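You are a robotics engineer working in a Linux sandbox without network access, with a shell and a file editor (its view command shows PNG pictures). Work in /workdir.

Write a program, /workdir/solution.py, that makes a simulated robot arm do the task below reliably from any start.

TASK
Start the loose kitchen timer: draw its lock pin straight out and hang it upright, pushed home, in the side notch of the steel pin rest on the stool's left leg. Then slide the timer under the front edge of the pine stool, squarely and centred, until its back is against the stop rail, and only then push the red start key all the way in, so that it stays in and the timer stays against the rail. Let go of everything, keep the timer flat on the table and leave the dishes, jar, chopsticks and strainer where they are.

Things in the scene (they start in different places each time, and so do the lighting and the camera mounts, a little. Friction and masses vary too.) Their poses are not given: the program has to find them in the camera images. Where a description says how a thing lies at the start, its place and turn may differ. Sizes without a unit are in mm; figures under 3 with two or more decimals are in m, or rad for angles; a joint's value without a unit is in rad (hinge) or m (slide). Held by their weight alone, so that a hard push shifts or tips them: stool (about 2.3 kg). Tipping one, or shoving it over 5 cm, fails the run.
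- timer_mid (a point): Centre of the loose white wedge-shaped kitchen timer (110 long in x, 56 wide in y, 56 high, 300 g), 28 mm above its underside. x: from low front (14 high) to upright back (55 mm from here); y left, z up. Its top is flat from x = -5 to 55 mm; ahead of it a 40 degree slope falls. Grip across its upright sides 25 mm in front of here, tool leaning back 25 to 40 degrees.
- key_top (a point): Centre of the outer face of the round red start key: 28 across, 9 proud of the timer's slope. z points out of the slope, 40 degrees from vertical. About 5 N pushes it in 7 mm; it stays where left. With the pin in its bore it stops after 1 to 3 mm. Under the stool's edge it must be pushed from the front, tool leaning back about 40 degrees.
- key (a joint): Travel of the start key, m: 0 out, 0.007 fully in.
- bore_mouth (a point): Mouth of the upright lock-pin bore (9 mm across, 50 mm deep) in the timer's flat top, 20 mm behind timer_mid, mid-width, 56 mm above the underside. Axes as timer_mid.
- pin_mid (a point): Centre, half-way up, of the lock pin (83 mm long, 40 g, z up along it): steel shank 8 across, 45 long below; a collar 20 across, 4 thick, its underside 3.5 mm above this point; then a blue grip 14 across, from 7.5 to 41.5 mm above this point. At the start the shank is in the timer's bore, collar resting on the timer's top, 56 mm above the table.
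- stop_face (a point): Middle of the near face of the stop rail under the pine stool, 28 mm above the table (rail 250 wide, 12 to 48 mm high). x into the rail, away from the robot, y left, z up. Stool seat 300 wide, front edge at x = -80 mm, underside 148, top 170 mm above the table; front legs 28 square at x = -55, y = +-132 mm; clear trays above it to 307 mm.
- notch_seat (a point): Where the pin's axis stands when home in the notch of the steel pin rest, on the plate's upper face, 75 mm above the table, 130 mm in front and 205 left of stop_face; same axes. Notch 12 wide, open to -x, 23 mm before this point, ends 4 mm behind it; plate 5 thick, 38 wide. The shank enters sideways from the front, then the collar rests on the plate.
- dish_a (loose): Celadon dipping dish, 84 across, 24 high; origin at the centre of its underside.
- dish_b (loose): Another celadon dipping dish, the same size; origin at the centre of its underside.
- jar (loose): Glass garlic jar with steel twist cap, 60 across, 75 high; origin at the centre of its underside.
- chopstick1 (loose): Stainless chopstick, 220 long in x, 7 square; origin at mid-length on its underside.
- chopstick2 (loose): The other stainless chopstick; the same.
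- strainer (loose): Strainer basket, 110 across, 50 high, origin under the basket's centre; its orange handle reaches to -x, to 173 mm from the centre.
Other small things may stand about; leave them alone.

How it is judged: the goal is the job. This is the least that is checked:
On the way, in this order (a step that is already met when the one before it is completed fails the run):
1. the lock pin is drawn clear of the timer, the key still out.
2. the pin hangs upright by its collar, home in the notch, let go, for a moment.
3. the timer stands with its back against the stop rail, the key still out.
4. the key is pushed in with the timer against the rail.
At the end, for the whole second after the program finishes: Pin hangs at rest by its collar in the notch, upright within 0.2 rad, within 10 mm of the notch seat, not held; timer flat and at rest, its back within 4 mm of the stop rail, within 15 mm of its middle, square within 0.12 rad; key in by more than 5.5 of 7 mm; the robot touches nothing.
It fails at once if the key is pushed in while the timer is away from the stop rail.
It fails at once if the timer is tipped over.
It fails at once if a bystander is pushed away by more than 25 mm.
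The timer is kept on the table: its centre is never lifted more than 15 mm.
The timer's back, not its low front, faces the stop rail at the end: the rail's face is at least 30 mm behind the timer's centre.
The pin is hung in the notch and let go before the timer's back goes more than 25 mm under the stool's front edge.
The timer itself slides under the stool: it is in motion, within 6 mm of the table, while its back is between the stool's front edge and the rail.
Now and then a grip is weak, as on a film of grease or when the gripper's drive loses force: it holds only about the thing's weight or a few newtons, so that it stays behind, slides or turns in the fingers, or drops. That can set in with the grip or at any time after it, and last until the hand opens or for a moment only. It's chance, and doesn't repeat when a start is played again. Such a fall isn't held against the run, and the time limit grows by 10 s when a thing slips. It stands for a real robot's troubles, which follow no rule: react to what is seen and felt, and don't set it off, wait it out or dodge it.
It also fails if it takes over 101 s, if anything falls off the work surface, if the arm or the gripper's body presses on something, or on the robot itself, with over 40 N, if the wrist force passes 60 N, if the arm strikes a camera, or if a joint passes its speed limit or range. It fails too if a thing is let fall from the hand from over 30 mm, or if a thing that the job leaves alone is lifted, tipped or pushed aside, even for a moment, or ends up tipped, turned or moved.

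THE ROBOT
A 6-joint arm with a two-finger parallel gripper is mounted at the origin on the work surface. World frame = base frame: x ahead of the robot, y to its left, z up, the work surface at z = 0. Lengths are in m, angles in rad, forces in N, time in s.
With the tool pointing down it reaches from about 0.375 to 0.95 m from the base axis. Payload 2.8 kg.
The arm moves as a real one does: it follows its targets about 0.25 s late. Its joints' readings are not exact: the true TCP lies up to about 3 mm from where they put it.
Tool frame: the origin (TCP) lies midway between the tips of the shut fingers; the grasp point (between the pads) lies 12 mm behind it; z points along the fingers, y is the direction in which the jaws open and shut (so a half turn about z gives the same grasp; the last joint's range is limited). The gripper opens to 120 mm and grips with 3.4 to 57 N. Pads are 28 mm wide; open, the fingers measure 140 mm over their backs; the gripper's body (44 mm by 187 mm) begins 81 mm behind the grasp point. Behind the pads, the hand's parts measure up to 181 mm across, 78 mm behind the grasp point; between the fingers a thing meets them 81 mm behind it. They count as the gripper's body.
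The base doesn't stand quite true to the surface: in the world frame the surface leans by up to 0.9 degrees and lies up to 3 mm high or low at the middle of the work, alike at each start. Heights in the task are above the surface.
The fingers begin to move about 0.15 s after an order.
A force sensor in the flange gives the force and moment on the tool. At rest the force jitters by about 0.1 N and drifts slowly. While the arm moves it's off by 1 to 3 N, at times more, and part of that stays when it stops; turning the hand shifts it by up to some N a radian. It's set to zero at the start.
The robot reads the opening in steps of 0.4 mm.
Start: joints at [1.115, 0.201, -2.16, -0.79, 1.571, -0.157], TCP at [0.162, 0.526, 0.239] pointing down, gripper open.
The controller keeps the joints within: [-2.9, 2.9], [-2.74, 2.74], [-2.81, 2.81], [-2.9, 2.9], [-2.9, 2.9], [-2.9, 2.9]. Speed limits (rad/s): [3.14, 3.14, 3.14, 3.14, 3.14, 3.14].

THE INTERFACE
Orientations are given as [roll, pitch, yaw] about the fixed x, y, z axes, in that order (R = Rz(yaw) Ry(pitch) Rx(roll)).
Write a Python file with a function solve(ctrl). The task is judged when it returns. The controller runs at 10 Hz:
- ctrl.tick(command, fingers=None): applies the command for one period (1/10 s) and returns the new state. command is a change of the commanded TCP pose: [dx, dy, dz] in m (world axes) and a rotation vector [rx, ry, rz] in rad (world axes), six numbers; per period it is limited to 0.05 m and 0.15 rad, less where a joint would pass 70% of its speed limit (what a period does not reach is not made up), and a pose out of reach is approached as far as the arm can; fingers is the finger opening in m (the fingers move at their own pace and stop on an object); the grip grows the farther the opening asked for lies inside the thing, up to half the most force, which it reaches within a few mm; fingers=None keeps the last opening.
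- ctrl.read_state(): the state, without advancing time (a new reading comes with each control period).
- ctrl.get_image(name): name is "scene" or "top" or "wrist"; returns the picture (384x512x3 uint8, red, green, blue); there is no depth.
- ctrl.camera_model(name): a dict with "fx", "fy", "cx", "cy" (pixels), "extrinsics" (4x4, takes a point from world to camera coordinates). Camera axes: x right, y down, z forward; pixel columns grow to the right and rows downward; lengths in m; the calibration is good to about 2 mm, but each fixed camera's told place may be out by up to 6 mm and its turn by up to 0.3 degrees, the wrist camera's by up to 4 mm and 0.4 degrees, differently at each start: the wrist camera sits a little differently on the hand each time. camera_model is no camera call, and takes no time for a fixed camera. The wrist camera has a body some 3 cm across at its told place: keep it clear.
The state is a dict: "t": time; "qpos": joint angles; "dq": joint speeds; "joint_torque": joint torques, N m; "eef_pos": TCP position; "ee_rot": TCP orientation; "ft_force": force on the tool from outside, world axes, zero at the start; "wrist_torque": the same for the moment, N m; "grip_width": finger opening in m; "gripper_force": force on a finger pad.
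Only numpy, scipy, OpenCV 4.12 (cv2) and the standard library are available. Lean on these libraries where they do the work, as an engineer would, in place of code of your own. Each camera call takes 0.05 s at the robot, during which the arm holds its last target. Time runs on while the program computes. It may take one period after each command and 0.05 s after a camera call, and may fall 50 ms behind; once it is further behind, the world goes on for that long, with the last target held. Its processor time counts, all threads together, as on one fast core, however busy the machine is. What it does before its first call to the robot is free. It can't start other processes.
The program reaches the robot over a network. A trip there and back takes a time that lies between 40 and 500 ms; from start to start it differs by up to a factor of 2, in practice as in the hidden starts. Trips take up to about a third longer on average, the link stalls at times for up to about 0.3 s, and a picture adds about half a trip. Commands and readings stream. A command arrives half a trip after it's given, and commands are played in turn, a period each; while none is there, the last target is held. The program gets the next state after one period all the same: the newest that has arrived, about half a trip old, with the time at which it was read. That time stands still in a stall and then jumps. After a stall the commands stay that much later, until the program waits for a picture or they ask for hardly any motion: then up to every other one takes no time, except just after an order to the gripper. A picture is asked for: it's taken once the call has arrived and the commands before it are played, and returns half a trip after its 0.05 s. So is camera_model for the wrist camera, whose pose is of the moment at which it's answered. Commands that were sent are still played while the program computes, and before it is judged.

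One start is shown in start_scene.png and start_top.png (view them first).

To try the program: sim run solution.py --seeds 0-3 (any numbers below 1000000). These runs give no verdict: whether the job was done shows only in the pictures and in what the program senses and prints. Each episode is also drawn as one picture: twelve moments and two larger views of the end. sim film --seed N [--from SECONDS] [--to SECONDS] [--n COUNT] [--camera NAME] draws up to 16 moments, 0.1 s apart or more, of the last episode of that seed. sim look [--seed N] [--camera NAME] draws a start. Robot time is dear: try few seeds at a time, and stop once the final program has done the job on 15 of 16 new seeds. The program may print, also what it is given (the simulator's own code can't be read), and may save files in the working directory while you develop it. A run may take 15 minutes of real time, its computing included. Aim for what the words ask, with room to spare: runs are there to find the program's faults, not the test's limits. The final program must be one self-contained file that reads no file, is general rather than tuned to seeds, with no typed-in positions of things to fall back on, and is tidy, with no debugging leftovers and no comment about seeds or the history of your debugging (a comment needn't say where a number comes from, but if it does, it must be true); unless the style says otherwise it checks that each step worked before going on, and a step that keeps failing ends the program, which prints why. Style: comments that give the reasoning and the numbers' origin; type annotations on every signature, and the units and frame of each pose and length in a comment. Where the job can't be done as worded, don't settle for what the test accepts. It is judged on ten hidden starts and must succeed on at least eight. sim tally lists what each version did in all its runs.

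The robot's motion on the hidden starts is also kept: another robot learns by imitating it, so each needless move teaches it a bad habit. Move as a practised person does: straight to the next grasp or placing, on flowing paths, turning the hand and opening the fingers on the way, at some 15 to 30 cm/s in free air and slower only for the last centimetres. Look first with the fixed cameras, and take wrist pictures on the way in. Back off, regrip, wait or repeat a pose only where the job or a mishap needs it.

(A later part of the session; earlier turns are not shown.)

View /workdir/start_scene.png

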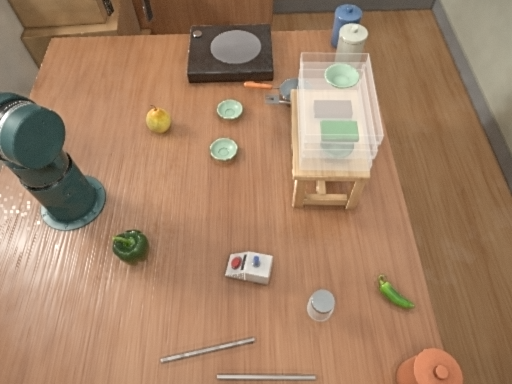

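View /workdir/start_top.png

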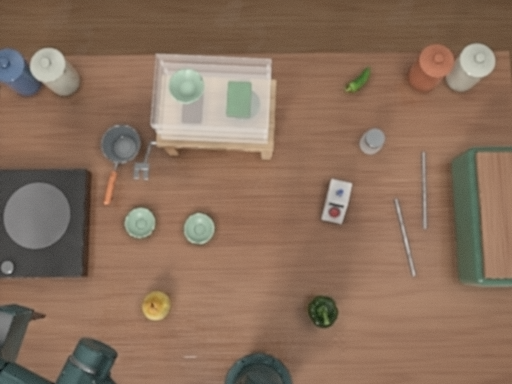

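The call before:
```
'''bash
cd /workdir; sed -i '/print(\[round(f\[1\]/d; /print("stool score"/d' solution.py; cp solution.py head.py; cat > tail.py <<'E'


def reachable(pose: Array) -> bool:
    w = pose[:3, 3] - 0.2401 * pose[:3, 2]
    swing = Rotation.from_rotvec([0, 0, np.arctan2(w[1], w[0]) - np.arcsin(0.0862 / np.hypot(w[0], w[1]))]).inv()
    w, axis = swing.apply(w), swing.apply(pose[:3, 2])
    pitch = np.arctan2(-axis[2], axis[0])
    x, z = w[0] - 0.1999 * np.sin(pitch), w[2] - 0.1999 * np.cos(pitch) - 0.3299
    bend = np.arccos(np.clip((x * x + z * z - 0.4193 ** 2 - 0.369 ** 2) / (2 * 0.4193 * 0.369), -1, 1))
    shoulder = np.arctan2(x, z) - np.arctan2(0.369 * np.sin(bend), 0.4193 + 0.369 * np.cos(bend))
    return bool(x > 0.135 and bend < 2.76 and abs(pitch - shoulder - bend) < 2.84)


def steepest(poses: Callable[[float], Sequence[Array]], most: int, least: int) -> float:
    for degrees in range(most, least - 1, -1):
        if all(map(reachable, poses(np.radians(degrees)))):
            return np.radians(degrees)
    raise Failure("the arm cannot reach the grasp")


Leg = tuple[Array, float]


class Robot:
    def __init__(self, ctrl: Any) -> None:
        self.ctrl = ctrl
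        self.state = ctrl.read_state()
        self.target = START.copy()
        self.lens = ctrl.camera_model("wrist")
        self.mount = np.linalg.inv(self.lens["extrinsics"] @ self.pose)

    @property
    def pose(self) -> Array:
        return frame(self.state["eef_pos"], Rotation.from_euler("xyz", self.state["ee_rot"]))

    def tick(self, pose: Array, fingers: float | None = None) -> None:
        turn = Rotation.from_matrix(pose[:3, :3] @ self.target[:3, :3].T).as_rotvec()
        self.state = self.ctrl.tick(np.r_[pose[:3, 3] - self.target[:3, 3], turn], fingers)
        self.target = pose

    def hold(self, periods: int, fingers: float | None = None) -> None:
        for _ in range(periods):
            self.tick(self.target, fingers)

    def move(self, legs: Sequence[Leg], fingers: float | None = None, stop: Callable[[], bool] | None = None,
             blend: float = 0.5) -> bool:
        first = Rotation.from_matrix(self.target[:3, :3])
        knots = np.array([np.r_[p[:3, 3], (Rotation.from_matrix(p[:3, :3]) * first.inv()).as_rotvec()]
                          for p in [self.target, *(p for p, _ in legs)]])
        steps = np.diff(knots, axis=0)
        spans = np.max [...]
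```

View /workdir/pics/a.png

```text
seed 0: ran (32.83 s, 0.09 s of it while the program computed)
  peaks (forces smoothed over 0.04 s; joint_speed as a share of its limit): {'wrist_N': 18.67, 'joint_speed': 0.31}
  printed:
    mount [ 2.03 -0.96  1.01] [0.07 0.13 0.11] 0.828125
    lean 35.0
    locate [527.09 -29.02   0.74] 6.984085789215304 d [-4.68 -1.62  0.74] 0.6708860759493671
    0.013394000000000001
    locate [615.69 227.06  -2.08] -8.371314707282734 d [-4.31  1.06 -2.82] 1.0
    lean 32.0
    locate [526.22 -29.9    1.2 ] 6.827636873513231 d [-0.87 -0.88  0.46] 0.8869047619047619
    locate [714.85   2.19  -2.81] -9.35838036901721 d [ 0.39 -3.12 -0.73] 0.5370370370370371
    0.055748000000000006
    locate [660.77  16.58   0.23] -7.94270722781519 d [ 0.72  3.26 -0.97] 0.8529411764705882
    locate [717.04   5.9   -3.26] -8.927821476030168 d [ 2.58  0.59 -1.18] 0.6013513513513513
seed 0 drawn, picture: /workdir/pics/film_15_0.png
3.05 [ 503.8   96.4  142.8] [-15.7  91.5  33.6] F [ 4.3 -4.0  3.4] M [-1.2  1.8 -1.0] 0.045 44.9 0.0
3.14 [ 506.5   70.3  133.6] [-11.2  93.8  35.7] F [ 4.2 -3.6  3.2] M [-1.1  2.0 -1.0] 0.045 44.9 0.0
3.25 [ 507.9   44.6  124.2] [-5.6 91.2 36.2] F [ 4.5 -4.1  3.6] M [-1.0  2.1 -1.1] 0.045 44.9 0.0
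3.35 [ 508.5   21.3  115.4] [-1.1 88.1 36.3] F [ 4.2 -5.2  3.7] M [-1.0  2.2 -1.3] 0.045 44.9 0.0
3.45 [ 508.7    2.4  108.3] [  1.1  80.6  33.9] F [ 4.3 -4.5  4.3] M [-0.9  2.1 -1.2] 0.045 44.9 0.0
3.55 [508.8 -10.1 103.6] [  0.9  67.5  28.5] F [ 4.3 -5.6  2.8] M [-0.9  2.8 -1.4] 0.045 44.9 0.0
3.65 [508.9 -16.6 101.1] [  1.7  50.4  22.3] F [ 3.9 -5.4  3.3] M [-1.0  2.6 -1.5] 0.045 44.9 0.0
3.75 [508.9 -18.8 100.3] [  1.9  32.7  15.6] F [ 4.4 -5.8  3.2] M [-1.1  2.7 -1.7] 0.045 44.9 0.0
3.85 [508.9 -19.1 100.2] [  1.7  18.0  10.2] F [ 4.5 -6.2  3.9] M [-1.0  2.8 -1.8] 0.045 44.9 0.0
3.95 [508.9 -19.1 100.2] [ 1.4  8.8  6.3] F [ 4.2 -6.0  3.7] M [-1.0  2.9 -1.8] None 44.9 0.0
4.05 [508.9 -19.1 100.2] [ 0.9  4.1  3.5] F [ 4.3 -6.0  3.7] M [-0.9  2.8 -1.7] None 44.9 0.0
   img wrist 4.2667 [ 0.2  0.9  0.9]
4.38 [509.1 -19.2 100.1] [-0.0  0.5  0.5] F [ 4.3 -5.9  3.8] M [-0.8  2.9 -1.7] None 44.9 0.0
4.47 [510.6 -19.4  99.1] [-1.7  0.6  1.3] F [ 4.4 -5.7  3.7] M [-0.8  2.8 -1.7] None 44.9 0.0
4.58 [515.6 -20.4  95.8] [-6.6  1.4  4.3] F [ 4.2 -5.9  3.8] M [-0.8  2.8 -1.7] None 44.9 0.0
4.67 [524.0 -21.9  90.4] [-14.5   2.8   9.8] F [ 3.9 -6.2  3.6] M [-0.8  2.9 -1.7] None 44.9 0.0
4.78 [533.8 -23.8  84.0] [-21.8   4.0  16.6] F [ 3.5 -6.4  4.7] M [-0.7  2.7 -1.7] None 44.9 0.0
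4.88 [543.1 -25.6  77.9] [-27.0   4.8  19.1] F [ 3.7 -6.3  3.9] M [-0.7  3.2 -1.7] None 44.9 0.0
4.97 [550.0 -26.8  73.4] [-27.9   4.7  19.0] F [ 3.9 -6.1  4.4] M [-0.8  2.9 -1.6] None 44.9 0.0
5.07 [553.2 -27.4  71.3] [-23.1   3.3  15.3] F [ 4.1 -6.5  3.5] M [-0.8  2.7 -1.6] None 44.9 0.0
5.17 [553.7 -27.5  70.9] [-15.0   1.4   9.7] F [ 3.8 -6.9  3.7] M [-0.9  2.7 -1.7] None 44.9 0.0
5.27 [553.8 -27.5  70.9] [-9.0 -0.0  5.7] F [ 4.6 -6.7  3.9] M [-0.8  2.6 -1.7] None 44.9 0.0
5.38 [553.8 -27.5  70.9] [-4.5 -0.5  2.6] F [ 4.1 -5.9  4.0] M [-0.7  2.6 -1.6] None 44.9 0.0
5.47 [553.8 -27.5  70.9] [-2.3 -0.4  1.1] F [ 4.0 -6.2  4.0] M [-0.8  2.7 -1.7] 0.006 44.9 0.0
5.57 [553.8 -27.5  70.9] [-1.3 -0.2  0.5] F [ 4.0 -6.4  4.0] M [-0.9  2.8 -1.7] 0.006 44.9 0.0
5.67 [553.8 -27.5  70.9] [-0.7 -0.1  0.1] F [ 4.3 -6.2  4.0] M [-0.8  2.8 -1.7] 0.006 41.6 0.0
5.78 [553.8 -27.5  70.9] [-0.4 -0.0 -0.0] F [ 4.1 -6.2  4.2] M [-0.7  2.8 -1.6] 0.006 18.5 0.0
5.87 [553.8 -27.5  70.9] [-0.3  0.1 -0.1] F [ 3.9 -5.9  4.2] M [-0.6  3.0 -1.5] 0.006 13.4 28.5
5.97 [553.8 -27.5  70.9] [-0.2  0.1 -0.1] F [ 3.8 -6.1  4.3] M [-0.6  2.9 -1.6] 0.006 13.4 28.5
6.08 [553.8 -27.5  71.0] [-0.1  0.1 -0.2] F [ 3.7 -6.0  4.4] M [-0.6  2.9 -1.5] None 13.4 28.5
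6.17 [553.8 -27.5  71.8] [-0.1  0.1 -1.0] F [ 3.8 -5.6  4.4] M [-0.1  2.8 -1.2] None 13.4 28.5
6.27 [553.8 -27.5  74.3] [-0.1  0.1 -3.5] F [ 3.7 -5.8  4.5] M [ 0.1  2.7 -1.1] None 13.4 28.5
6.38 [553.8 -27.5  78.5] [-0.1  0.0 -7.7] F [ 3.8 -5.4  4.9] M [-0.0  2.2 -1.2] None 13.4 28.5
6.47 [553.8 -27.5  83.5] [ -0.1   0.1 -12.7] F [ 3.1 -5.2  7.2] M [-0.4  0.8 -1.2] None 13.4 28.5
6.57 [553.8 -27.5  89.6] [  0.1   0.0 -18.8] F [ 2.8 -5.6  4.0] M [ 0.5  4.2 -0.9] None 13.4 28.5
6.67 [553.8 -27.5  98.1] [  0.4  -0.2 -23.5] F [ 3.9 -5.6  3.4] M [ 0.1  4.0 -1.2] None 13.4 28.5
6.78 [553.8 -27.5 109.0] [  0.3  -0.3 -28.7] F [ 4.0 -6.1  3.0] M [-0.2  3.6 -1.4] None 13.4 28.5
6.88 [553.8 -27.5 120.9] [  0.2  -0.3 -34.1] F [ 4.3 -6.0  3.4] M [-0.4  3.4 -1.5] None 13.4 28.5
6.97 [553.8 -27.3 132.7] [  0.1  -0.6 -38.5] F [ 4.1 -6.2  3.0] M [-0.5  3.4 -1.6] None 13.4 28.5
7.08 [554.1 -23.4 142.4] [ -0.1  -4.5 -37.6] F [ 4.3 -5.9  3.5] M [-0.5  3.2 -1.5] None 13.4 28.5
7.17 [554.9 -11.0 147.0] [ -0.9 -16.9 -32.3] F [ 4.4 -5.4  3.9] M [-0.6  3.3 -1.5] None 13.4 28.5
7.28 [ 556.4    9.9  146.6] [ -2.2 -36.9 -19.9] F [ 4.3 -6.6  2.9] M [-1.1  3.2 -1.8] None 13.4 28.5
7.37 [ 558.2   34.4  144.0] [ -3.6 -57.8  -8.5] F [ 4.3 -6.6  3.6] M [-1.2  3.1 -2.0] None 13.4 28.5
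7.47 [ 560.0   59.2  141.2] [ -4.6 -71.7   0.7] F [ 4.1 -6.7  3.8] M [-1.3  3.0 -2.0] None 13.4 28.5
7.58 [ 561.7   84.0  138.5] [ -6.3 -79.8   4.8] F [ 4.6 -6.6  3.1] M [-1.3  3.0 -2.0] None 13.4 28.5
7.67 [ 563.5  108.8  135.7] [ -8.8 -83.7   5.8] F [ 3.3 -6.5  3.2] M [-0.9  3.4 -1.8] None 13.4 28.5
7.78 [ 565.3  133.4  132.9] [ -8.8 -85.8   7.3] F [ 4.1 -6.1  3.4] M [-0.8  3.1 -1.7] None 13.4 28.5
7.87 [ 566.9  156.9  129.0] [ -8.6 -87.6   9.8] F [ 4.4 -6.3  3.9] M [-0.9  3.1 -1.7] None 13.4 28.5
7.97 [ 568.4  178.0  123.2] [ -7.9 -82.5  13.8] F [ 3.8 -6.6  3.3] M [-0.8  3.2 -1.8] None 13.4 28.5
8.07 [ 569.8  197.0  115.6] [ -7.2 -77.3  19.6] F [ 4.4 -5.5  3.2] M [-0.7  3.2 -1.7] None 13.4 28.5
8.18 [ 571.0  214.0  107.8] [ -6.3 -70.9  25.1] F [ 3.8 -5.7  4.0] M [-0.7  3.0 -1.7] None 13.4 28.5
8.28 [ 571.9  226.3  102.1] [ -5.8 -61.3  25.7] F [ 4.5 -6.1  3.8] M [-0.7  3.0 -1.7] None 13.4 28.5
8.38 [ 572.3  231.7   99.6] [ -4.9 -46.8  21.7] F [ 3.9 -6.7  3.4] M [-0.6  3.3 -1.7] None 13.4 28.5
8.48 [ 572.4  232.7   99.2] [ -4.0 -29.0  14.9] F [ 4.2 -6.2  3.9] M [-0.5  3.2 -1.6] None 13.4 28.5
8.57 [ 572.4  232.7   99.2] [ -2.9 -16.8   9.7] F [ 4.3 -6.1  2.9] M [-0.4  3.2 -1.5] None 13.4 28.5
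8.68 [ 572.4  232.7   99.2] [-1.7 -8.5  5.0] F [ 4.4 -6.2  3.1] M [-0.4  3.2 -1.5] None 13.4 28.5
   img wrist 8.8917 [-0.6 -2.1  0.9]
   img scene 9.0917 [-0.2 -0.8  0.1]
9.18 [ 572.4  232.7   99.2] [-0.3 -0.5 -0.1] F [ 3.9 -6.5  3.7] M [-0.8  3.3 -1.8] None 13.4 28.5
9.29 [ 573.7  232.6   98.8] [-1.4 -0.2  0.2] F [ 4.2 -6.5  3.6] M [-0.7  3.2 -1.7] None 13.4 28.5
9.39 [ 577.5  232.2   97.8] [-5.2  0.3  1.2] F [ 3.9 -6.3  3.7] M [-0.8  3.2 -1.8] None 13.4 28.5
9.45 [ 583.5  231.5   96.4] [-11.1   1.0   2.5] F [ 4.0 -6.4  3.7] M [-0.8  3.3 -1.7] None 13.4 28.5
9.59 [ 589.8  230.8   95.2] [-15.9   2.3   3.2] F [ 4.1 -6.5  3.9] M [-0.8  3.3 -1.9] None 13.4 28.5
9.68 [ 595.2  230.1   94.6] [-18.9   3.9   3.1] F [ 4.1 -6.6  3.7] M [-0.9  3.3 -1.8] None 13.4 28.5
9.79 [ 600.1  229.3   94.3] [-19.2   4.8   2.3] F [ 3.6 -5.7  3.6] M [-0.6  3.4 -1.6] None 13.4 28.5
9.89 [ 605.1  228.6   94.0] [-18.4   3.8   1.7] F [ 3.4 -6.5  3.6] M [-0.9  3.2 -1.7] None 13.4 28.5
9.99 [ 610.0  227.9   93.7] [-17.8   3.2   1.2] F [ 3.5 -5.7  3.2] M [-0.8  3.3 -1.7] None 13.4 28.5
10.09 [ 614.5  227.2   93.4] [-17.0   2.7   1.0] F [ 4.2 -5.9  3.7] M [-0.6  3.2 -1.6] None 13.4 28.5
10.19 [ 617.6  226.8   93.2] [-15.0   2.2   0.7] F [ 3.9 -5.7  3.6] M [-0.7  3.3 -1.7] None 13.4 28.5
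10.29 [ 619.2  226.5   93.1] [-11.7   1.6   0.4] F [ 4.1 -6.3  3.5] M [-0.7  3.2 -1.6] None 13.4 28.5
10.39 [ 619.9  226.4   93.1] [-8.1  1.0  0.2] F [ 4.0 -5.8  3.0] M [-0.7  3.2 -1.5] None 13.4 28.5
10.49 [ 620.5  226.3   93.1] [-5.4  0.6 -0.0] F [ 4.1 -6.2  3.3] M [-0.7  3.2 -1.6] None 13.4 28.5
10.60 [ 621.1  226.3   93.1] [-3.6  0.4 -0.2] F [ 4.3 -6.2  3.8] M [-0.8  3.3 -1.7] None 13.4 28.5
10.69 [ 621.7  226.2   93.1] [-3.0  0.3 -0.2] F [ 4.2 -6.1  3.8] M [-0.7  3.2 -1.7] None 13.4 28.5
10.79 [ 622.3  226.1   93.1] [-2.6  0.3 -0.2] F [ 3.7 -6.3  3.6] M [-0.7  3.2 -1.6] None 13.4 28.5
10.88 [ 622.9  226.0   93.1] [-2.5  0.3 -0.2] F [ 3.9 -6.0  3.9] M [-0.6  3.2 -1.6] None 13.4 28.5
10.99 [ 623.5  225.9   93.1] [-2.3  0.3 -0.3] F [ 3.4 -5.9  3.4] M [-0.7  4.3 -1.7] None 13.4 28.5
11.09 [ 624.0  225.8   93.1] [-2.5  0.5 -0.5] F [ 1.8 -5.9  3.8] M [-0.6  7.2 -1.8] None 13.4 28.5
11.19 [ 624.3  225.8   93.1] [-2.6  0.6 -0.8] F [-0.3 -5.8  4.2] M [-0.3 10.4 -1.9] None 13.4 28.5
11.29 [ 624.5  225.8   93.1] [-2.0  0.7 -0.8] F [-0.1 -5.4  3.5] M [ 1.0 10.4 -1.3] None 13.4 28.5
11.39 [ 624.5  225.8   93.1] [-1.5  0.8 -0.8] F [ 0.1 -4.8  3.4] M [ 2.1 10.7 -0.6] None 13.4 28.5
11.47 [ 624.5  225.8   93.1] [-1.1  0.7 -0.7] F [ 0.3 -4.8  2.7] M [ 2.1 11.0 -0.6] None 13.4 28.5
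11.58 [ 624.5  225.8   93.1] [-0.6  0.5 -0.6] F [ 0.4 -4.8  2.9] M [ 1.9 10.9 -0.7] None 13.4 28.5
11.69 [ 624.5  225.8   93.1] [-0.4  0.3 -0.5] F [ 0.2 -4.8  3.2] M [ 1.9 11.0 -0.7] None 13.4 28.5
11.79 [ 624.5  225.8   93.1] [-0.3  0.3 -0.5] F [ 0.6 -4.8  2.7] M [ 1.9 11.0 -0.7] None 13.4 28.5
11.88 [ 624.5  225.8   93.1] [-0.3  0.3 -0.5] F [ 0.4 -4.9  2.9] M [ 1.7 11.0 -0.9] None 13.4 28.5
11.99 [ 624.2  225.8   93.1] [ 0.1  0.2 -0.4] F [ 0.6 -4.8  3.0] M [ 1.8 11.1 -0.8] None 13.4 28.5
12.09 [ 623.5  225.9   93.0] [ 0.7  0.1 -0.3] F [ 0.7 -4.8  3.0] M [ 1.8 11.0 -0.9] None 13.4 28.5
12.19 [ 622.8  226.0   92.7] [ 1.4  0.0 -0.0] F [ 0.6 -4.8  2.8] M [ 1.9 11.0 -0.8] None 13.4 28.5
12.28 [ 622.5  226.0   92.2] [ 1.7 -0.1  0.5] F [ 0.3 -4.7  3.1] M [ 2.3 11.3 -0.7] None 13.4 28.5
12.39 [ 622.5  226.1   91.6] [ 1.7 -0.2  1.1] F [ 0.1 -4.4  3.3] M [ 2.4 11.5 -0.6] None 13.4 28.5
12.48 [ 622.5  226.1   91.0] [ 1.8 -0.3  1.7] F [ 0.0 -4.4  3.4] M [ 2.5 11.7 -0.5] None 13.4 28.5
12.59 [ 622.5  226.1   90.4] [ 1.7 -0.9  1.7] F [ 0.4 -4.8  4.2] M [ 1.1  9.4 -1.2] None 13.4 28.5
12.68 [ 622.5  226.1   89.8] [ 1.5 -1.1  1.8] F [ 1.3 -5.4  3.8] M [ 0.4  8.5 -1.5] None 13.4 28.5
12.79 [ 622.5  226.1   89.2] [ 1.5 -1.2  2.3] F [ 1.5 -5.1  4.2] M [ 0.5  7.9 -1.5] None 13.4 28.5
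12.89 [ 622.5  226.1   88.6] [ 1.3 -1.3  2.3] F [ 2.1 -5.7  4.1] M [ 0.1  6.8 -1.5] None 13.4 28.5
12.99 [ 622.5  226.1   88.0] [ 1.2 -1.5  2.4] F [ 3.0 -6.0  4.1] M [-0.2  5.4 -1.6] None 13.4 28.5
13.10 [ 622.5  226.1   87.4] [ 1.0 -1.7  2.3] F [ 4.0 -5.8  3.6] M [-0.5  3.8 -1.7] None 13.4 28.5
13.19 [ 622.5  226.1   86.8] [ 0.8 -1.9  2.3] F [ 4.4 -6.0  3.8] M [-0.7  3.1 -1.7] None 13.4 28.5
13.29 [ 622.5  226.1   86.2] [ 0.5 -2.0  2.1] F [ 4.1 -6.3  3.6] M [-0.7  3.2 -1.8] None 13.4 28.5
13.39 [ 622.5  226.1   85.6] [ 0.3 -2.0  1.9] F [ 4.2 -6.4  4.6] M [-1.1  2.6 -1.9] None 13.4 28.5
13.49 [ 622.5  226.1   85.3] [ 0.1 -1.5  2.3] F [ 3.8 -6.3  6.2] M [-2.0  0.1 -2.1] None 13.4 28.5
13.58 [ 622.5  226.1   85.1] [ 0.1 -1.3  2.4] F [ 4.2 -6.8  8.4] M [-3.3 -2.3 -2.7] None 13.4 28.5
13.69 [ 622.5  226.1   85.1] [ 0.1 -1.3  2.4] F [ 4.0 -7.3 11.1] M [-4.7 -4.7 -3.3] None 13.4 28.5
13.79 [ 622.5  226.1   85.1] [ 0.1 -1.3  2.4] F [ 3.7 -7.5 12.0] M [-4.9 -5.8 -3.3] None 13.4 28.5
13.88 [ 622.5  226.1   85.1] [ 0.0 -1.3  2.4] F [ 3.8 -7.4 12.4] M [-5.0 -6.4 -3.4] None 13.4 28.5
13.99 [ 622.5  226.1   85.1] [ 0.0 -1.3  2.4] F [ 3.7 -7.5 13.1] M [-5.1 -6.6 -3.2] None 13.4 28.5
14.08 [ 622.5  226.1   85.1] [ 0.0 -1.3  2.4] F [ 3.6 -7.4 13.2] M [-5.0 -6.8 -3.2] None 13.4 28.5
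14.18 [ 622.5  226.1   85.1] [ 0.0 -1.3  2.4] F [ 3.5 -7.3 13.2] M [-5.0 -6.8 -3.3] None 13.4 28.5
14.29 [ 622.5  226.1   85.1] [ 0.0 -1.3  2.4] F [ 3.6 -7.2 13.1] M [-5.1 -6.8 -3.2] None 13.4 28.5
   img wrist 14.5083 [ 0.0 -1.3  2.4]
14.61 [ 622.5  226.1   85.1] [ 0.0 -1.3  2.4] F [ 3.5 -7.4 13.3] M [-5.0 -6.9 -3.3] 0.04 13.4 28.5
14.71 [ 622.5  226.1   85.1] [ 0.0 -1.3  2.4] F [ 3.7 -7.4 13.3] M [-5.1 -6.9 -3.3] 0.04 13.4 28.5
14.81 [ 622.5  226.1   85.1] [-1.3 -0.3 -0.2] F [ 4.6 -5.9  3.8] M [-0.5  2.9 -1.7] 0.04 19.5 0.0
14.91 [ 622.5  226.1   85.1] [-1.2 -0.4 -0.4] F [ 4.8 -6.1  4.0] M [-0.7  2.3 -1.6] 0.04 36.9 0.0
15.01 [ 622.5  226.1   85.1] [-1.6 -0.3 -1.0] F [ 3.8 -6.0  3.6] M [-0.6  3.1 -1.6] 0.04 39.5 0.0
15.11 [ 622.5  226.1   85.1] [-0.9 -0.1 -0.5] F [ 4.1 -6.1  3.8] M [-0.7  2.9 -1.7] 0.04 39.8 0.0
15.20 [ 622.4  226.1   85.2] [-0.3 -0.1 -0.2] F [ 4.0 -6.6  4.2] M [-0.9  2.6 -1.8] 0.08 39.8 0.0
15.31 [ 620.6  226.3   86.7] [ 1.7 -0.2 -1.6] F [ 4.0 -6.3  4.0] M [-0.8  2.8 -1.7] 0.08 39.8 0.0
15.41 [ 614.8  227.2   91.5] [ 7.4 -1.1 -6.6] F [ 4.1 -6.4  3.9] M [-0.8  3.0 -1.7] 0.08 44.5 0.0
15.51 [ 605.2  228.6   99.5] [ 16.9  -2.3 -14.8] F [ 4.1 -6.5  3.8] M [-1.0  2.8 -1.8] 0.08 68.8 0.0
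15.61 [ 594.0  229.8  108.7] [ 26.7  -2.6 -24.3] F [ 5.4 -6.1  3.6] M [-0.7  2.4 -1.6] 0.08 78.6 0.0
15.71 [ 583.6  226.5  115.9] [ 31.3   0.8 -29.0] F [ 5.3 -6.0  4.0] M [-0.8  2.6 -1.7] 0.08 80.0 0.0
15.81 [ 575.2  214.1  119.0] [ 31.7  14.2 -25.5] F [ 4.6 -6.2  3.5] M [-0.8  2.7 -1.7] 0.08 80.0 0.0
15.91 [ 568.7  193.3  118.2] [ 29.4  35.5 -15.2] F [ 4.7 -5.1  3.5] M [-0.5  2.7 -1.5] 0.08 80.0 0.0
16.00 [ 562.9  169.3  116.0] [26.8 56.3 -6.2] F [ 4.8 -6.7  4.5] M [-1.3  2.4 -2.0] 0.08 80.0 0.0
16.11 [ 557.2  145.0  113.7] [ 22.3  73.5   0.7] F [ 4.2 -5.2  4.5] M [-0.4  2.7 -1.3] 0.08 80.0 0.0
16.21 [ 551.4  120.8  111.3] [ 21.1  81.8   4.3] F [ 4.0 -5.5  2.8] M [-0.2  3.3 -1.3] 0.08 80.0 0.0
16.30 [ 545.7   96.6  109.0] [ 22.9  87.5  10.1] F [ 4.7 -5.9  4.6] M [-0.7  2.1 -1.5] 0.08 80.0 0.0
16.40 [ 539.9   72.4  106.6] [ 23.1  89.1  11.2] F [ 3.4 -5.9  4.1] M [-0.9  2.8 -1.5] 0.08 80.0 0.0
16.51 [ 534.1   48.4  104.2] [ 23.0  87.3  11.3] F [ 4.6 -4.6  4.1] M [-1.0  2.7 -1.5] 0.08 80.0 0.0
16.60 [ 527.8   26.0  100.7] [ 24.3  87.6  12.6] F [ 4.0 -5.4  3.9] M [-1.1  2.7 -1.5] 0.08 80.0 0.0
16.71 [ 520.7    6.2   95.7] [ 25.7  82.8  15.3] F [ 4.2 -4.0  3.7] M [-1.0  2.6 -1.3] 0.08 80.0 0.0
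16.79 [513.3 -10.9  89.7] [ 28.7  80.9  19.4] F [ 4.4 -4.7  3.5] M [-1.3  2.6 -1.4] 0.08 80.0 0.0
16.91 [507.4 -23.8  84.7] [ 27.9  67.5  20.9] F [ 4.8 -5.0  3.5] M [-1.5  2.5 -1.5] 0.08 80.0 0.0
17.01 [504.3 -30.3  82.2] [ 24.5  53.0  19.4] F [ 4.5 -5.5  4.1] M [-1.5  2.5 -1.5] 0.08 80.0 0.0
17.11 [503.6 -31.8  81.6] [ 18.4  36.1  14.9] F [ 4.2 -4.5  4.9] M [-1.5  2.6 -1.5] 0.08 80.0 0.0
17.21 [503.6 -31.9  81.6] [ 12.4  21.3  10.1] F [ 4.2 -5.0  3.3] M [-1.6  2.8 -1.6] 0.08 80.0 0.0
17.31 [503.6 -31.9  81.6] [  8.0  11.6   6.8] F [ 3.6 -4.7  3.7] M [-1.5  2.6 -1.4] None 80.0 0.0
17.40 [503.6 -31.9  81.6] [ 4.7  6.3  4.1] F [ 3.8 -4.9  3.5] M [-1.8  2.8 -1.4] None 80.0 0.0
   img wrist 17.6333 [ 1.0  1.3  0.8]
   img top 17.8333 [ 0.2  0.3  0.1]
17.94 [503.6 -31.9  81.4] [ 0.1  0.1  0.1] F [ 4.3 -4.3  3.7] M [-1.4  2.6 -1.4] None 80.0 0.0
18.04 [503.8 -31.9  79.5] [-0.1  0.0  1.9] F [ 4.4 -4.3  3.8] M [-1.4  2.5 -1.4] None 80.0 0.0
18.14 [504.1 -31.9  73.6] [-0.6 -0.0  7.8] F [ 4.4 -4.4  4.0] M [-1.4  2.5 -1.4] None 80.0 0.0
18.24 [504.8 -32.0  63.5] [-1.6  0.2 17.2] F [ 4.1 -4.8  3.6] M [-1.5  2.5 -1.3] None 80.0 0.0
18.34 [505.5 -32.0  51.6] [-3.8  0.7 26.4] F [ 4.1 -5.0  4.1] M [-1.5  2.6 -1.4] None 80.0 0.0
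18.44 [506.3 -32.0  39.7] [-4.1  0.6 33.2] F [ 3.9 -4.5  4.4] M [-1.6  2.4 -1.5] None 80.0 0.0
18.55 [507.0 -32.1  28.6] [-3.3  0.1 35.3] F [ 3.8 -4.5  4.3] M [-1.5  2.5 -1.3] None 80.0 0.0
18.64 [507.5 -32.1  20.9] [-2.8 -0.2 33.7] F [ 3.9 -4.3  4.0] M [-1.4  2.4 -1.4] None 80.0 0.0
18.73 [507.7 -32.1  17.6] [-2.5 -0.4 27.9] F [ 4.1 -4.5  3.7] M [-1.5  2.5 -1.4] None 80.0 0.0
18.84 [507.7 -32.1  17.0] [-1.9 -0.7 16.4] F [ 3.9 -4.3  3.3] M [-1.5  2.6 -1.5] None 80.0 0.0
18.94 [507.7 -32.1  17.0] [-1.3 -0.9  8.8] F [ 4.5 -4.7  3.5] M [-1.5  2.6 -1.4] None 80.0 0.0
19.03 [507.7 -32.1  17.0] [-0.8 -1.2  4.5] F [ 4.2 -4.8  3.6] M [-1.6  2.5 -1.4] 0.05 80.0 0.0
19.14 [507.7 -32.1  17.0] [-0.5 -1.5  2.0] F [ 4.0 -4.9  3.7] M [-1.6  2.6 -1.4] 0.05 80.0 0.0
19.24 [507.7 -32.1  17.0] [-0.3 -0.9  1.0] F [ 3.9 -4.4  3.9] M [-1.3  2.5 -1.4] 0.05 75.3 0.0
19.34 [507.7 -32.1  17.0] [-0.1 -0.2  0.6] F [ 3.9 -4.4  3.8] M [-0.1  2.3 -0.4] 0.05 55.7 28.5
19.44 [507.7 -32.1  17.0] [-0.0 -0.3  0.6] F [ 2.6 -5.1  5.6] M [-1.2  3.1 -1.6] 0.05 55.7 28.5
19.52 [507.8 -32.0  17.0] [-0.1 -0.4  0.6] F [ 2.7 -5.3  6.7] M [-0.7  2.7 -1.5] None 55.7 28.5
19.64 [509.1 -30.0  17.0] [-1.2 -2.3  0.6] F [ 2.4 -5.0  7.9] M [-0.9  2.1 -1.3] None 55.7 28.5
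19.74 [513.1 -23.7  17.0] [-5.3 -8.6  0.6] F [ 1.8 -5.5  8.7] M [-0.9  2.0 -1.3] None 55.7 28.5
19.84 [520.0 -13.1  17.0] [-11.7 -19.0   0.6] F [ 1.9 -6.0  8.9] M [-1.6  1.4 -1.8] None 55.7 28.5
19.94 [528.0  -0.6  17.0] [-18.4 -29.9   0.6] F [ 1.9 -7.3 10.1] M [-3.1 -0.2 -3.2] None 55.7 28.5
20.04 [ 536.2   11.8   17.0] [-23.4 -37.7   0.5] F [ 1.9 -8.0 11.7] M [-3.9 -1.5 -4.0] None 55.7 28.5
20.14 [ 544.6   21.8   17.0] [-27.0 -39.6   0.4] F [ 1.6 -9.3 15.5] M [-4.5 -3.8 -4.7] None 55.7 28.5
20.23 [ 553.7   27.0   17.0] [-30.0 -35.5   0.3] F [ 1.1 -9.2 16.4] M [-5.0 -4.8 -5.2] None 55.7 28.5
20.34 [ 563.3   27.4   17.0] [-31.6 -24.1   0.1] F [ 1.6 -9.3 16.5] M [-5.2 -4.9 -5.2] None 55.7 28.5
20.44 [ 573.2   26.1   17.0] [-33.5 -12.7  -0.0] F [ 1.2 -7.8 16.7] M [-4.6 -4.1 -4.6] None 55.7 28.5
20.53 [ 583.1   24.6   17.0] [-35.6  -4.6  -0.2] F [ 0.6 -7.6 16.2] M [-3.4 -2.6 -3.7] None 55.7 28.5
20.64 [ 593.0   23.2   17.0] [-35.8   1.0  -0.3] F [ 0.4 -7.0 15.6] M [-2.5 -1.1 -2.7] None 55.7 28.5
20.74 [ 602.9   21.7   17.0] [-36.3   3.5  -0.5] F [-0.8 -6.0 15.3] M [-2.2 -0.6 -2.1] None 55.7 28.5
20.84 [ 612.8   20.3   17.0] [-36.6   4.7  -0.6] F [-0.1 -5.8 15.7] M [-2.2 -0.4 -1.9] None 55.7 28.5
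20.94 [ 622.4   18.9   17.0] [-36.5   5.2  -0.7] F [-0.2 -6.0 15.4] M [-2.0 -0.4 -1.6] None 55.7 28.5
21.04 [ 630.4   17.7   17.0] [-34.6   5.3  -0.9] F [-0.4 -5.9 15.4] M [-2.2 -0.4 -1.9] None 55.7 28.5
21.14 [ 635.0   17.0   17.0] [-29.5   5.0  -1.0] F [ 0.2 -5.1 15.4] M [-2.1 -0.5 -1.7] None 55.7 28.5
21.24 [ 636.8   16.7   17.0] [-22.0   4.4  -1.1] F [ 0.8 -5.8 15.0] M [-2.2 -0.5 -1.8] None 55.7 28.5
21.34 [ 637.5   16.6   17.0] [-14.9   3.7  -1.2] F [ 0.8 -5.8 14.5] M [-2.1 -0.5 -1.8] None 55.7 28.5
21.44 [ 638.2   16.5   17.0] [-10.0   3.3  -1.3] F [ 0.4 -5.4 14.0] M [-2.1 -0.4 -1.8] None 55.7 28.5
21.54 [ 638.9   16.4   17.0] [-7.2  3.1 -1.3] F [ 0.5 -5.6 13.9] M [-2.0 -0.5 -1.8] None 55.7 28.5
21.63 [ 639.6   16.3   17.0] [-6.0  3.0 -1.3] F [ 0.6 -5.8 13.6] M [-2.1 -0.5 -1.8] None 55.7 28.5
21.74 [ 640.3   16.2   17.0] [-5.2  2.9 -1.4] F [ 0.5 -5.6 14.0] M [-2.0 -0.7 -1.7] None 55.7 28.5
21.83 [ 641.0   16.1   17.0] [-5.0  3.0 -1.4] F [ 0.7 -5.3 14.3] M [-2.0 -0.7 -1.7] None 55.7 28.5
21.94 [ 641.7   16.0   17.0] [-4.7  3.0 -1.4] F [ 0.5 -5.5 14.4] M [-2.1 -0.8 -1.8] None 55.7 28.5
22.04 [ 642.4   15.9   17.0] [-4.7  3.0 -1.4] F [ 0.3 -5.6 14.3] M [-2.0 -0.7 -1.7] None 55.7 28.5
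22.14 [ 643.1   15.8   17.0] [-4.7  3.0 -1.4] F [ 0.6 -5.6 14.2] M [-2.1 -0.8 -1.7] None 55.7 28.5
22.15 [ 643.7   15.7   17.0] [-5.3  3.1 -1.4] F [ 0.2 -5.5 14.0] M [-2.0 -0.7 -1.7] None 55.7 28.5
22.15 [ 644.3   15.6   17.0] [-5.8  3.2 -1.4] F [ 0.2 -5.5 14.0] M [-2.0 -0.7 -1.7] None 55.7 28.5
22.43 [ 644.5   15.6   17.0] [-4.5  3.1 -1.4] F [-3.1 -5.1 16.2] M [-1.8  3.2 -2.2] None 55.7 28.5
22.55 [ 644.6   15.6   17.0] [-4.6  3.1 -1.4] F [-6.3 -5.0 17.5] M [-1.5  6.5 -2.5] None 55.7 28.5
22.63 [ 644.6   15.6   17.0] [-4.5  3.1 -1.4] F [-7.3 -4.6 18.3] M [-1.1  7.5 -3.3] None 55.7 28.5
22.74 [ 644.6   15.6   17.0] [-3.9  3.1 -1.5] F [-6.9 -4.7 18.2] M [-1.1  7.2 -3.6] None 55.7 28.5
22.84 [ 644.6   15.6   17.0] [-3.5  3.0 -1.5] F [-6.7 -4.5 18.1] M [-1.0  7.3 -3.6] None 55.7 28.5
22.94 [ 644.6   15.6   17.0] [-3.3  3.0 -1.5] F [-6.9 -4.4 18.3] M [-1.1  7.3 -3.6] None 55.7 28.5
23.04 [ 644.6   15.6   17.0] [-3.2  3.0 -1.5] F [-6.8 -4.6 18.3] M [-1.1  7.3 -3.6] None 55.7 28.5
23.14 [ 644.6   15.6   17.0] [-3.1  3.0 -1.5] F [-6.9 -4.5 18.2] M [-1.2  7.3 -3.8] None 55.7 28.5
23.25 [ 644.6   15.6   17.0] [-3.1  3.0 -1.5] F [-6.9 -4.6 18.3] M [-1.2  7.3 -3.6] None 55.7 28.5
   img wrist 23.5083 [-3.1  3.0 -1.5]
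23.61 [ 644.6   15.6   17.0] [-3.1  3.0 -1.5] F [-7.1 -4.6 18.3] M [-1.1  7.4 -3.6] 0.076 55.7 28.5
23.70 [ 644.6   15.6   17.0] [-3.1  3.0 -1.5] F [-7.0 -4.7 18.5] M [-1.1  7.3 -3.6] 0.076 55.7 28.5
23.81 [ 644.6   15.6   17.0] [-3.5  3.0 -4.5] F [ 5.7 -6.3  3.4] M [-1.2  1.6 -1.7] 0.076 61.9 0.0
23.91 [ 644.6   15.6   17.0] [-3.0  3.2 -4.1] F [ 4.8 -6.0  4.1] M [-0.8  1.9 -1.5] 0.076 74.2 0.0
24.01 [ 644.6   15.6   17.0] [-2.3  2.9 -3.3] F [ 4.0 -6.3  3.6] M [-1.1  2.5 -1.7] 0.076 75.7 0.0
24.06 [ 644.6   15.6   17.0] [-1.7  2.8 -2.4] F [ 4.4 -5.8  3.1] M [-0.8  2.4 -1.5] 0.076 76.0 0.0
24.06 [ 644.5   15.6   17.2] [-1.6  2.8 -2.5] F [ 4.4 -5.8  3.1] M [-0.8  2.4 -1.5] None 76.0 0.0
24.31 [ 643.0   15.8   19.0] [ 1.1  0.1 -2.5] F [ 4.4 -6.3  3.5] M [-1.0  2.3 -1.7] None 76.0 0.0
24.41 [ 638.2   16.5   24.7] [ 6.1 -1.0 -8.0] F [ 4.3 -6.1  3.7] M [-1.0  2.4 -1.6] None 76.0 0.0
24.50 [ 630.2   17.7   34.4] [ 14.2  -2.3 -17.4] F [ 4.1 -6.3  3.4] M [-0.9  2.4 -1.6] None 76.0 0.0
24.61 [ 620.7   19.1   45.7] [ 24.2  -3.7 -27.5] F [ 5.3 -5.8  3.7] M [-0.9  1.9 -1.5] None 76.0 0.0
24.71 [ 611.2   20.5   57.2] [ 30.2  -4.8 -34.8] F [ 4.4 -6.4  3.1] M [-0.9  2.4 -1.6] None 76.0 0.0
24.81 [ 602.2   21.8   68.1] [ 32.7  -5.5 -38.6] F [ 4.2 -6.1  3.2] M [-0.9  2.5 -1.7] None 76.0 0.0
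24.91 [ 595.5   22.8   76.1] [ 31.5  -5.6 -37.4] F [ 4.3 -5.7  3.4] M [-0.8  2.6 -1.7] None 76.0 0.0
25.01 [ 592.5   23.3   79.8] [ 26.2  -5.2 -30.8] F [ 4.0 -6.7  3.6] M [-0.8  2.7 -1.7] None 76.0 0.0
25.11 [ 591.9   23.4   80.5] [ 18.5  -4.5 -21.3] F [ 4.4 -6.1  3.3] M [-0.8  2.8 -1.7] None 76.0 0.0
25.22 [ 591.9   23.4   80.5] [ 10.8  -4.1 -11.9] F [ 4.4 -6.7  4.6] M [-0.8  2.9 -1.8] None 76.0 0.0
25.30 [ 591.9   23.4   80.5] [ 6.5 -3.4 -6.9] F [ 3.9 -6.2  4.2] M [-0.8  3.0 -1.6] None 76.0 0.0
25.41 [ 591.9   23.4   80.5] [ 3.1 -2.0 -3.3] F [ 4.3 -5.8  4.0] M [-0.8  2.9 -1.8] None 76.0 0.0
   img wrist 25.65 [ 0.5 -0.4 -0.7]
25.75 [ 591.9   23.4   80.5] [ 0.2 -0.2 -0.5] F [ 4.2 -6.3  4.3] M [-0.7  2.9 -1.8] 0.0 76.0 0.0
25.85 [ 591.9   23.4   80.5] [ 0.1 -0.1 -0.3] F [ 4.2 -6.3  4.2] M [-0.6  2.9 -1.8] 0.0 76.0 0.0
25.95 [ 591.9   23.4   80.5] [-0.0 -0.1 -0.3] F [ 4.3 -6.1  4.2] M [-0.7  2.9 -1.7] 0.0 71.3 0.0
26.05 [ 591.9   23.4   80.5] [-0.1 -0.0 -0.2] F [ 4.3 -6.2  4.3] M [-0.7  2.9 -1.7] 0.0 47.4 0.0
26.15 [ 591.9   23.4   80.5] [-0.1 -0.0 -0.2] F [ 4.2 -6.4  4.2] M [-0.7  3.0 -1.8] 0.0 19.2 0.0
26.26 [ 591.9   23.4   80.5] [-0.1 -0.1 -0.2] F [ 4.4 -6.3  4.3] M [-0.8  2.8 -1.8] 0.0 2.2 0.0
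26.34 [ 591.9   23.4   80.5] [-0.1 -0.1 -0.2] F [ 4.3 -6.4  4.1] M [-0.7  2.9 -1.8] 0.0 0.4 0.0
26.44 [ 591.9   23.4   80.5] [-0.1 -0.1 -0.2] F [ 4.4 -6.2  4.2] M [-0.8  3.0 -1.8] 0.0 0.4 0.0
26.56 [ 591.9   23.4   80.4] [-0.2 -0.1 -0.1] F [ 4.3 -5.9  4.1] M [-0.8  2.9 -1.8] None 0.4 0.0
26.64 [ 592.9   23.3   79.2] [-1.2 -0.0  1.1] F [ 4.4 -6.4  4.1] M [-0.8  2.9 -1.8] None 0.4 0.0
26.75 [ 596.1   23.2   75.3] [-4.4  0.1  5.0] F [ 4.3 -6.3  4.2] M [-0.8  3.0 -1.7] None 0.4 0.0
26.85 [ 601.5   22.9   68.9] [-9.7  0.4 11.5] F [ 4.1 -6.2  4.3] M [-0.8  2.9 -1.7] None 0.4 0.0
26.92 [ 607.8   22.6   61.2] [-16.0   0.7  19.1] F [ 4.3 -6.3  4.2] M [-0.8  2.9 -1.9] None 0.4 0.0
26.92 [ 613.9   22.4   53.8] [-22.2   0.9  26.5] F [ 4.3 -6.3  4.2] M [-0.8  2.9 -1.9] None 0.4 0.0
27.15 [ 618.9   22.1   47.8] [-18.3   0.4  26.5] F [ 4.4 -6.4  4.5] M [-0.6  2.8 -1.7] None 0.4 0.0
27.25 [ 621.6   22.0   44.5] [-17.7   0.2  23.2] F [ 4.3 -6.4  3.7] M [-0.6  3.0 -1.7] None 0.4 0.0
27.34 [ 622.7   21.9   43.2] [-16.0   0.0  20.4] F [ 3.9 -5.7  4.5] M [-0.7  2.9 -1.6] None 0.4 0.0
27.44 [ 623.2   21.8   42.6] [-12.5   0.2  15.5] F [ 3.8 -6.0  4.5] M [-0.6  3.0 -1.7] None 0.4 0.0
27.56 [ 623.7   21.7   42.0] [-8.2  0.3  9.6] F [ 4.0 -6.1  4.0] M [-0.7  2.9 -1.7] None 0.4 0.0
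27.63 [ 624.2   21.7   41.3] [-6.2  0.3  7.0] F [ 3.8 -5.9  4.2] M [-0.7  3.0 -1.7] None 0.4 0.0
27.75 [ 624.7   21.6   40.7] [-4.2  0.3  4.5] F [ 3.9 -6.3  4.3] M [-0.7  3.0 -1.7] None 0.4 0.0
27.85 [ 625.3   21.5   40.1] [-3.3  0.4  3.5] F [ 3.5 -6.0  4.4] M [-0.7  3.0 -1.7] None 0.4 0.0
27.95 [ 625.8   21.5   39.5] [-2.9  0.4  3.1] F [ 3.8 -6.3  4.5] M [-0.8  2.9 -1.7] None 0.4 0.0
28.05 [ 626.3   21.4   38.9] [-2.7  0.4  2.9] F [ 3.8 -6.1  4.5] M [-0.7  3.0 -1.6] None 0.4 0.0
28.15 [ 626.8   21.3   38.3] [-2.6  0.5  2.8] F [ 4.1 -6.0  3.9] M [-0.6  3.0 -1.7] None 0.4 0.0
28.26 [ 627.3   21.3   37.7] [-2.5  0.5  2.7] F [ 3.6 -5.8  4.0] M [-0.7  2.9 -1.6] None 0.4 0.0
28.35 [ 627.8   21.2   37.1] [-2.5  0.6  2.7] F [ 4.0 -6.1  4.3] M [-0.7  2.8 -1.7] None 0.4 0.0
28.42 [ 628.3   21.1   36.4] [-2.8  0.6  3.2] F [ 0.3 -5.6  7.0] M [-0.7  5.3 -2.0] None 0.4 2.0
28.42 [ 628.8   21.0   35.8] [-3.3  0.7  3.8] F [ 0.3 -5.6  7.0] M [-0.7  5.3 -2.0] None 0.4 2.0
28.42 [ 629.3   21.0   35.3] [-3.8  0.8  4.3] F [ 0.3 -5.6  7.0] M [-0.7  5.3 -2.0] None 0.4 2.0
28.74 [ 629.6   20.9   34.9] [-2.4  0.6  2.6] F [ 0.3 -5.6  7.1] M [-0.8  5.2 -2.2] None 0.4 2.2
28.85 [ 629.7   20.9   34.7] [-2.0  0.6  2.1] F [ 0.4 -5.9  6.9] M [-1.3  5.2 -2.5] None 0.4 2.2
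28.95 [ 629.8   20.9   34.7] [-1.5  0.6  1.6] F [ 0.5 -5.9  7.2] M [-1.2  4.9 -2.5] None 0.4 2.2
29.05 [ 629.8   20.9   34.7] [-1.1  0.5  1.1] F [ 0.2 -5.9  7.2] M [-1.3  4.9 -2.6] None 0.4 2.2
29.13 [ 629.8   20.9   34.7] [-0.8  0.5  0.7] F [ 0.4 -6.3  7.4] M [-1.5  4.8 -2.6] None 0.4 2.2
29.25 [ 629.8   20.9   34.7] [-0.4  0.4  0.2] F [ 0.3 -6.1  7.1] M [-1.6  4.7 -2.7] None 0.4 2.2
29.33 [ 629.8   20.9   34.7] [-0.3  0.4  0.1] F [ 0.5 -6.3  7.3] M [-1.5  4.6 -2.7] None 0.4 2.2
29.45 [ 629.6   20.9   34.8] [-0.1  0.4 -0.2] F [ 0.4 -6.4  7.1] M [-1.9  4.6 -2.9] 0.0 0.4 2.2
29.56 [ 628.1   21.1   36.7] [ 1.5  0.3 -2.0] F [ 0.5 -6.2  7.1] M [-1.6  4.5 -2.8] 0.0 0.4 2.2
29.65 [ 623.4   21.8   42.4] [ 6.3 -0.4 -7.8] F [ 0.8 -6.3  7.0] M [-1.7  4.4 -2.8] 0.0 0.4 2.2
29.74 [ 615.3   22.9   52.1] [ 14.3  -1.5 -17.5] F [ 0.9 -6.2  7.2] M [-1.7  4.3 -2.7] 0.0 0.4 2.2
29.86 [ 606.1   24.2   63.2] [ 23.6  -2.8 -28.6] F [ 1.0 -6.1  7.2] M [-1.7  4.2 -2.7] 0.0 0.4 2.2
29.94 [ 598.3   25.3   72.6] [ 29.0  -3.6 -39.0] F [ 4.9 -6.0  3.0] M [-0.9  3.0 -1.8] 0.0 0.4 0.0
30.05 [ 593.9   25.9   77.9] [ 27.0  -3.5 -39.2] F [ 4.6 -6.2  3.2] M [-0.8  3.0 -1.8] 0.0 0.4 0.0
30.15 [ 592.6   26.1   79.4] [ 21.9  -3.0 -30.1] F [ 3.7 -6.2  4.2] M [-0.7  2.9 -1.7] 0.0 0.4 0.0
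30.15 [ 592.5   26.1   79.5] [ 22.0  -3.0 -30.2] F [ 3.7 -6.2  4.2] M [-0.7  2.9 -1.7] 0.0 0.4 0.0
30.36 [ 592.5   26.1   79.5] [  8.4  -1.8 -11.4] F [ 4.1 -6.3  3.6] M [-0.8  3.1 -1.7] 0.06 0.4 0.0
30.45 [ 592.5   26.1   79.5] [ 4.7 -1.4 -6.3] F [ 4.1 -6.1  3.9] M [-0.7  3.1 -1.7] 0.06 0.4 0.0
30.55 [ 592.5   26.1   79.5] [ 2.4 -1.6 -3.2] F [ 4.1 -6.5  4.0] M [-0.7  3.0 -1.8] 0.06 1.4 0.0
30.65 [ 592.5   26.1   79.5] [ 1.1 -1.6 -1.7] F [ 4.2 -6.0  3.9] M [-0.8  3.0 -1.7] 0.06 22.4 0.0
30.75 [ 592.5   26.1   79.5] [ 0.5 -1.1 -1.0] F [ 3.9 -5.7  4.1] M [-0.6  3.1 -1.6] 0.06 49.6 0.0
30.85 [ 592.5   26.1   79.5] [ 0.2 -0.6 -0.7] F [ 4.5 -6.0  4.1] M [-0.7  2.9 -1.8] 0.06 58.6 0.0
30.95 [ 592.5   26.1   79.5] [ 0.0 -0.3 -0.5] F [ 4.1 -6.2  4.4] M [-0.8  2.9 -1.7] 0.06 59.7 0.0
31.05 [ 592.5   26.1   79.5] [-0.0 -0.1 -0.4] F [ 4.2 -6.1  4.0] M [-0.8  3.0 -1.8] 0.06 60.1 0.0
31.15 [ 592.5   26.1   79.5] [-0.1 -0.1 -0.3] F [ 4.3 -6.3  4.2] M [-0.8  2.9 -1.7] None 60.1 0.0
31.24 [ 592.5   26.1   79.5] [-0.1 -0.1 -0.3] F [ 4.4 -6.1  3.9] M [-0.8  2.9 -1.8] None 60.1 0.0
   img wrist 31.4833 [-0.1 -0.1 -0.2]
```

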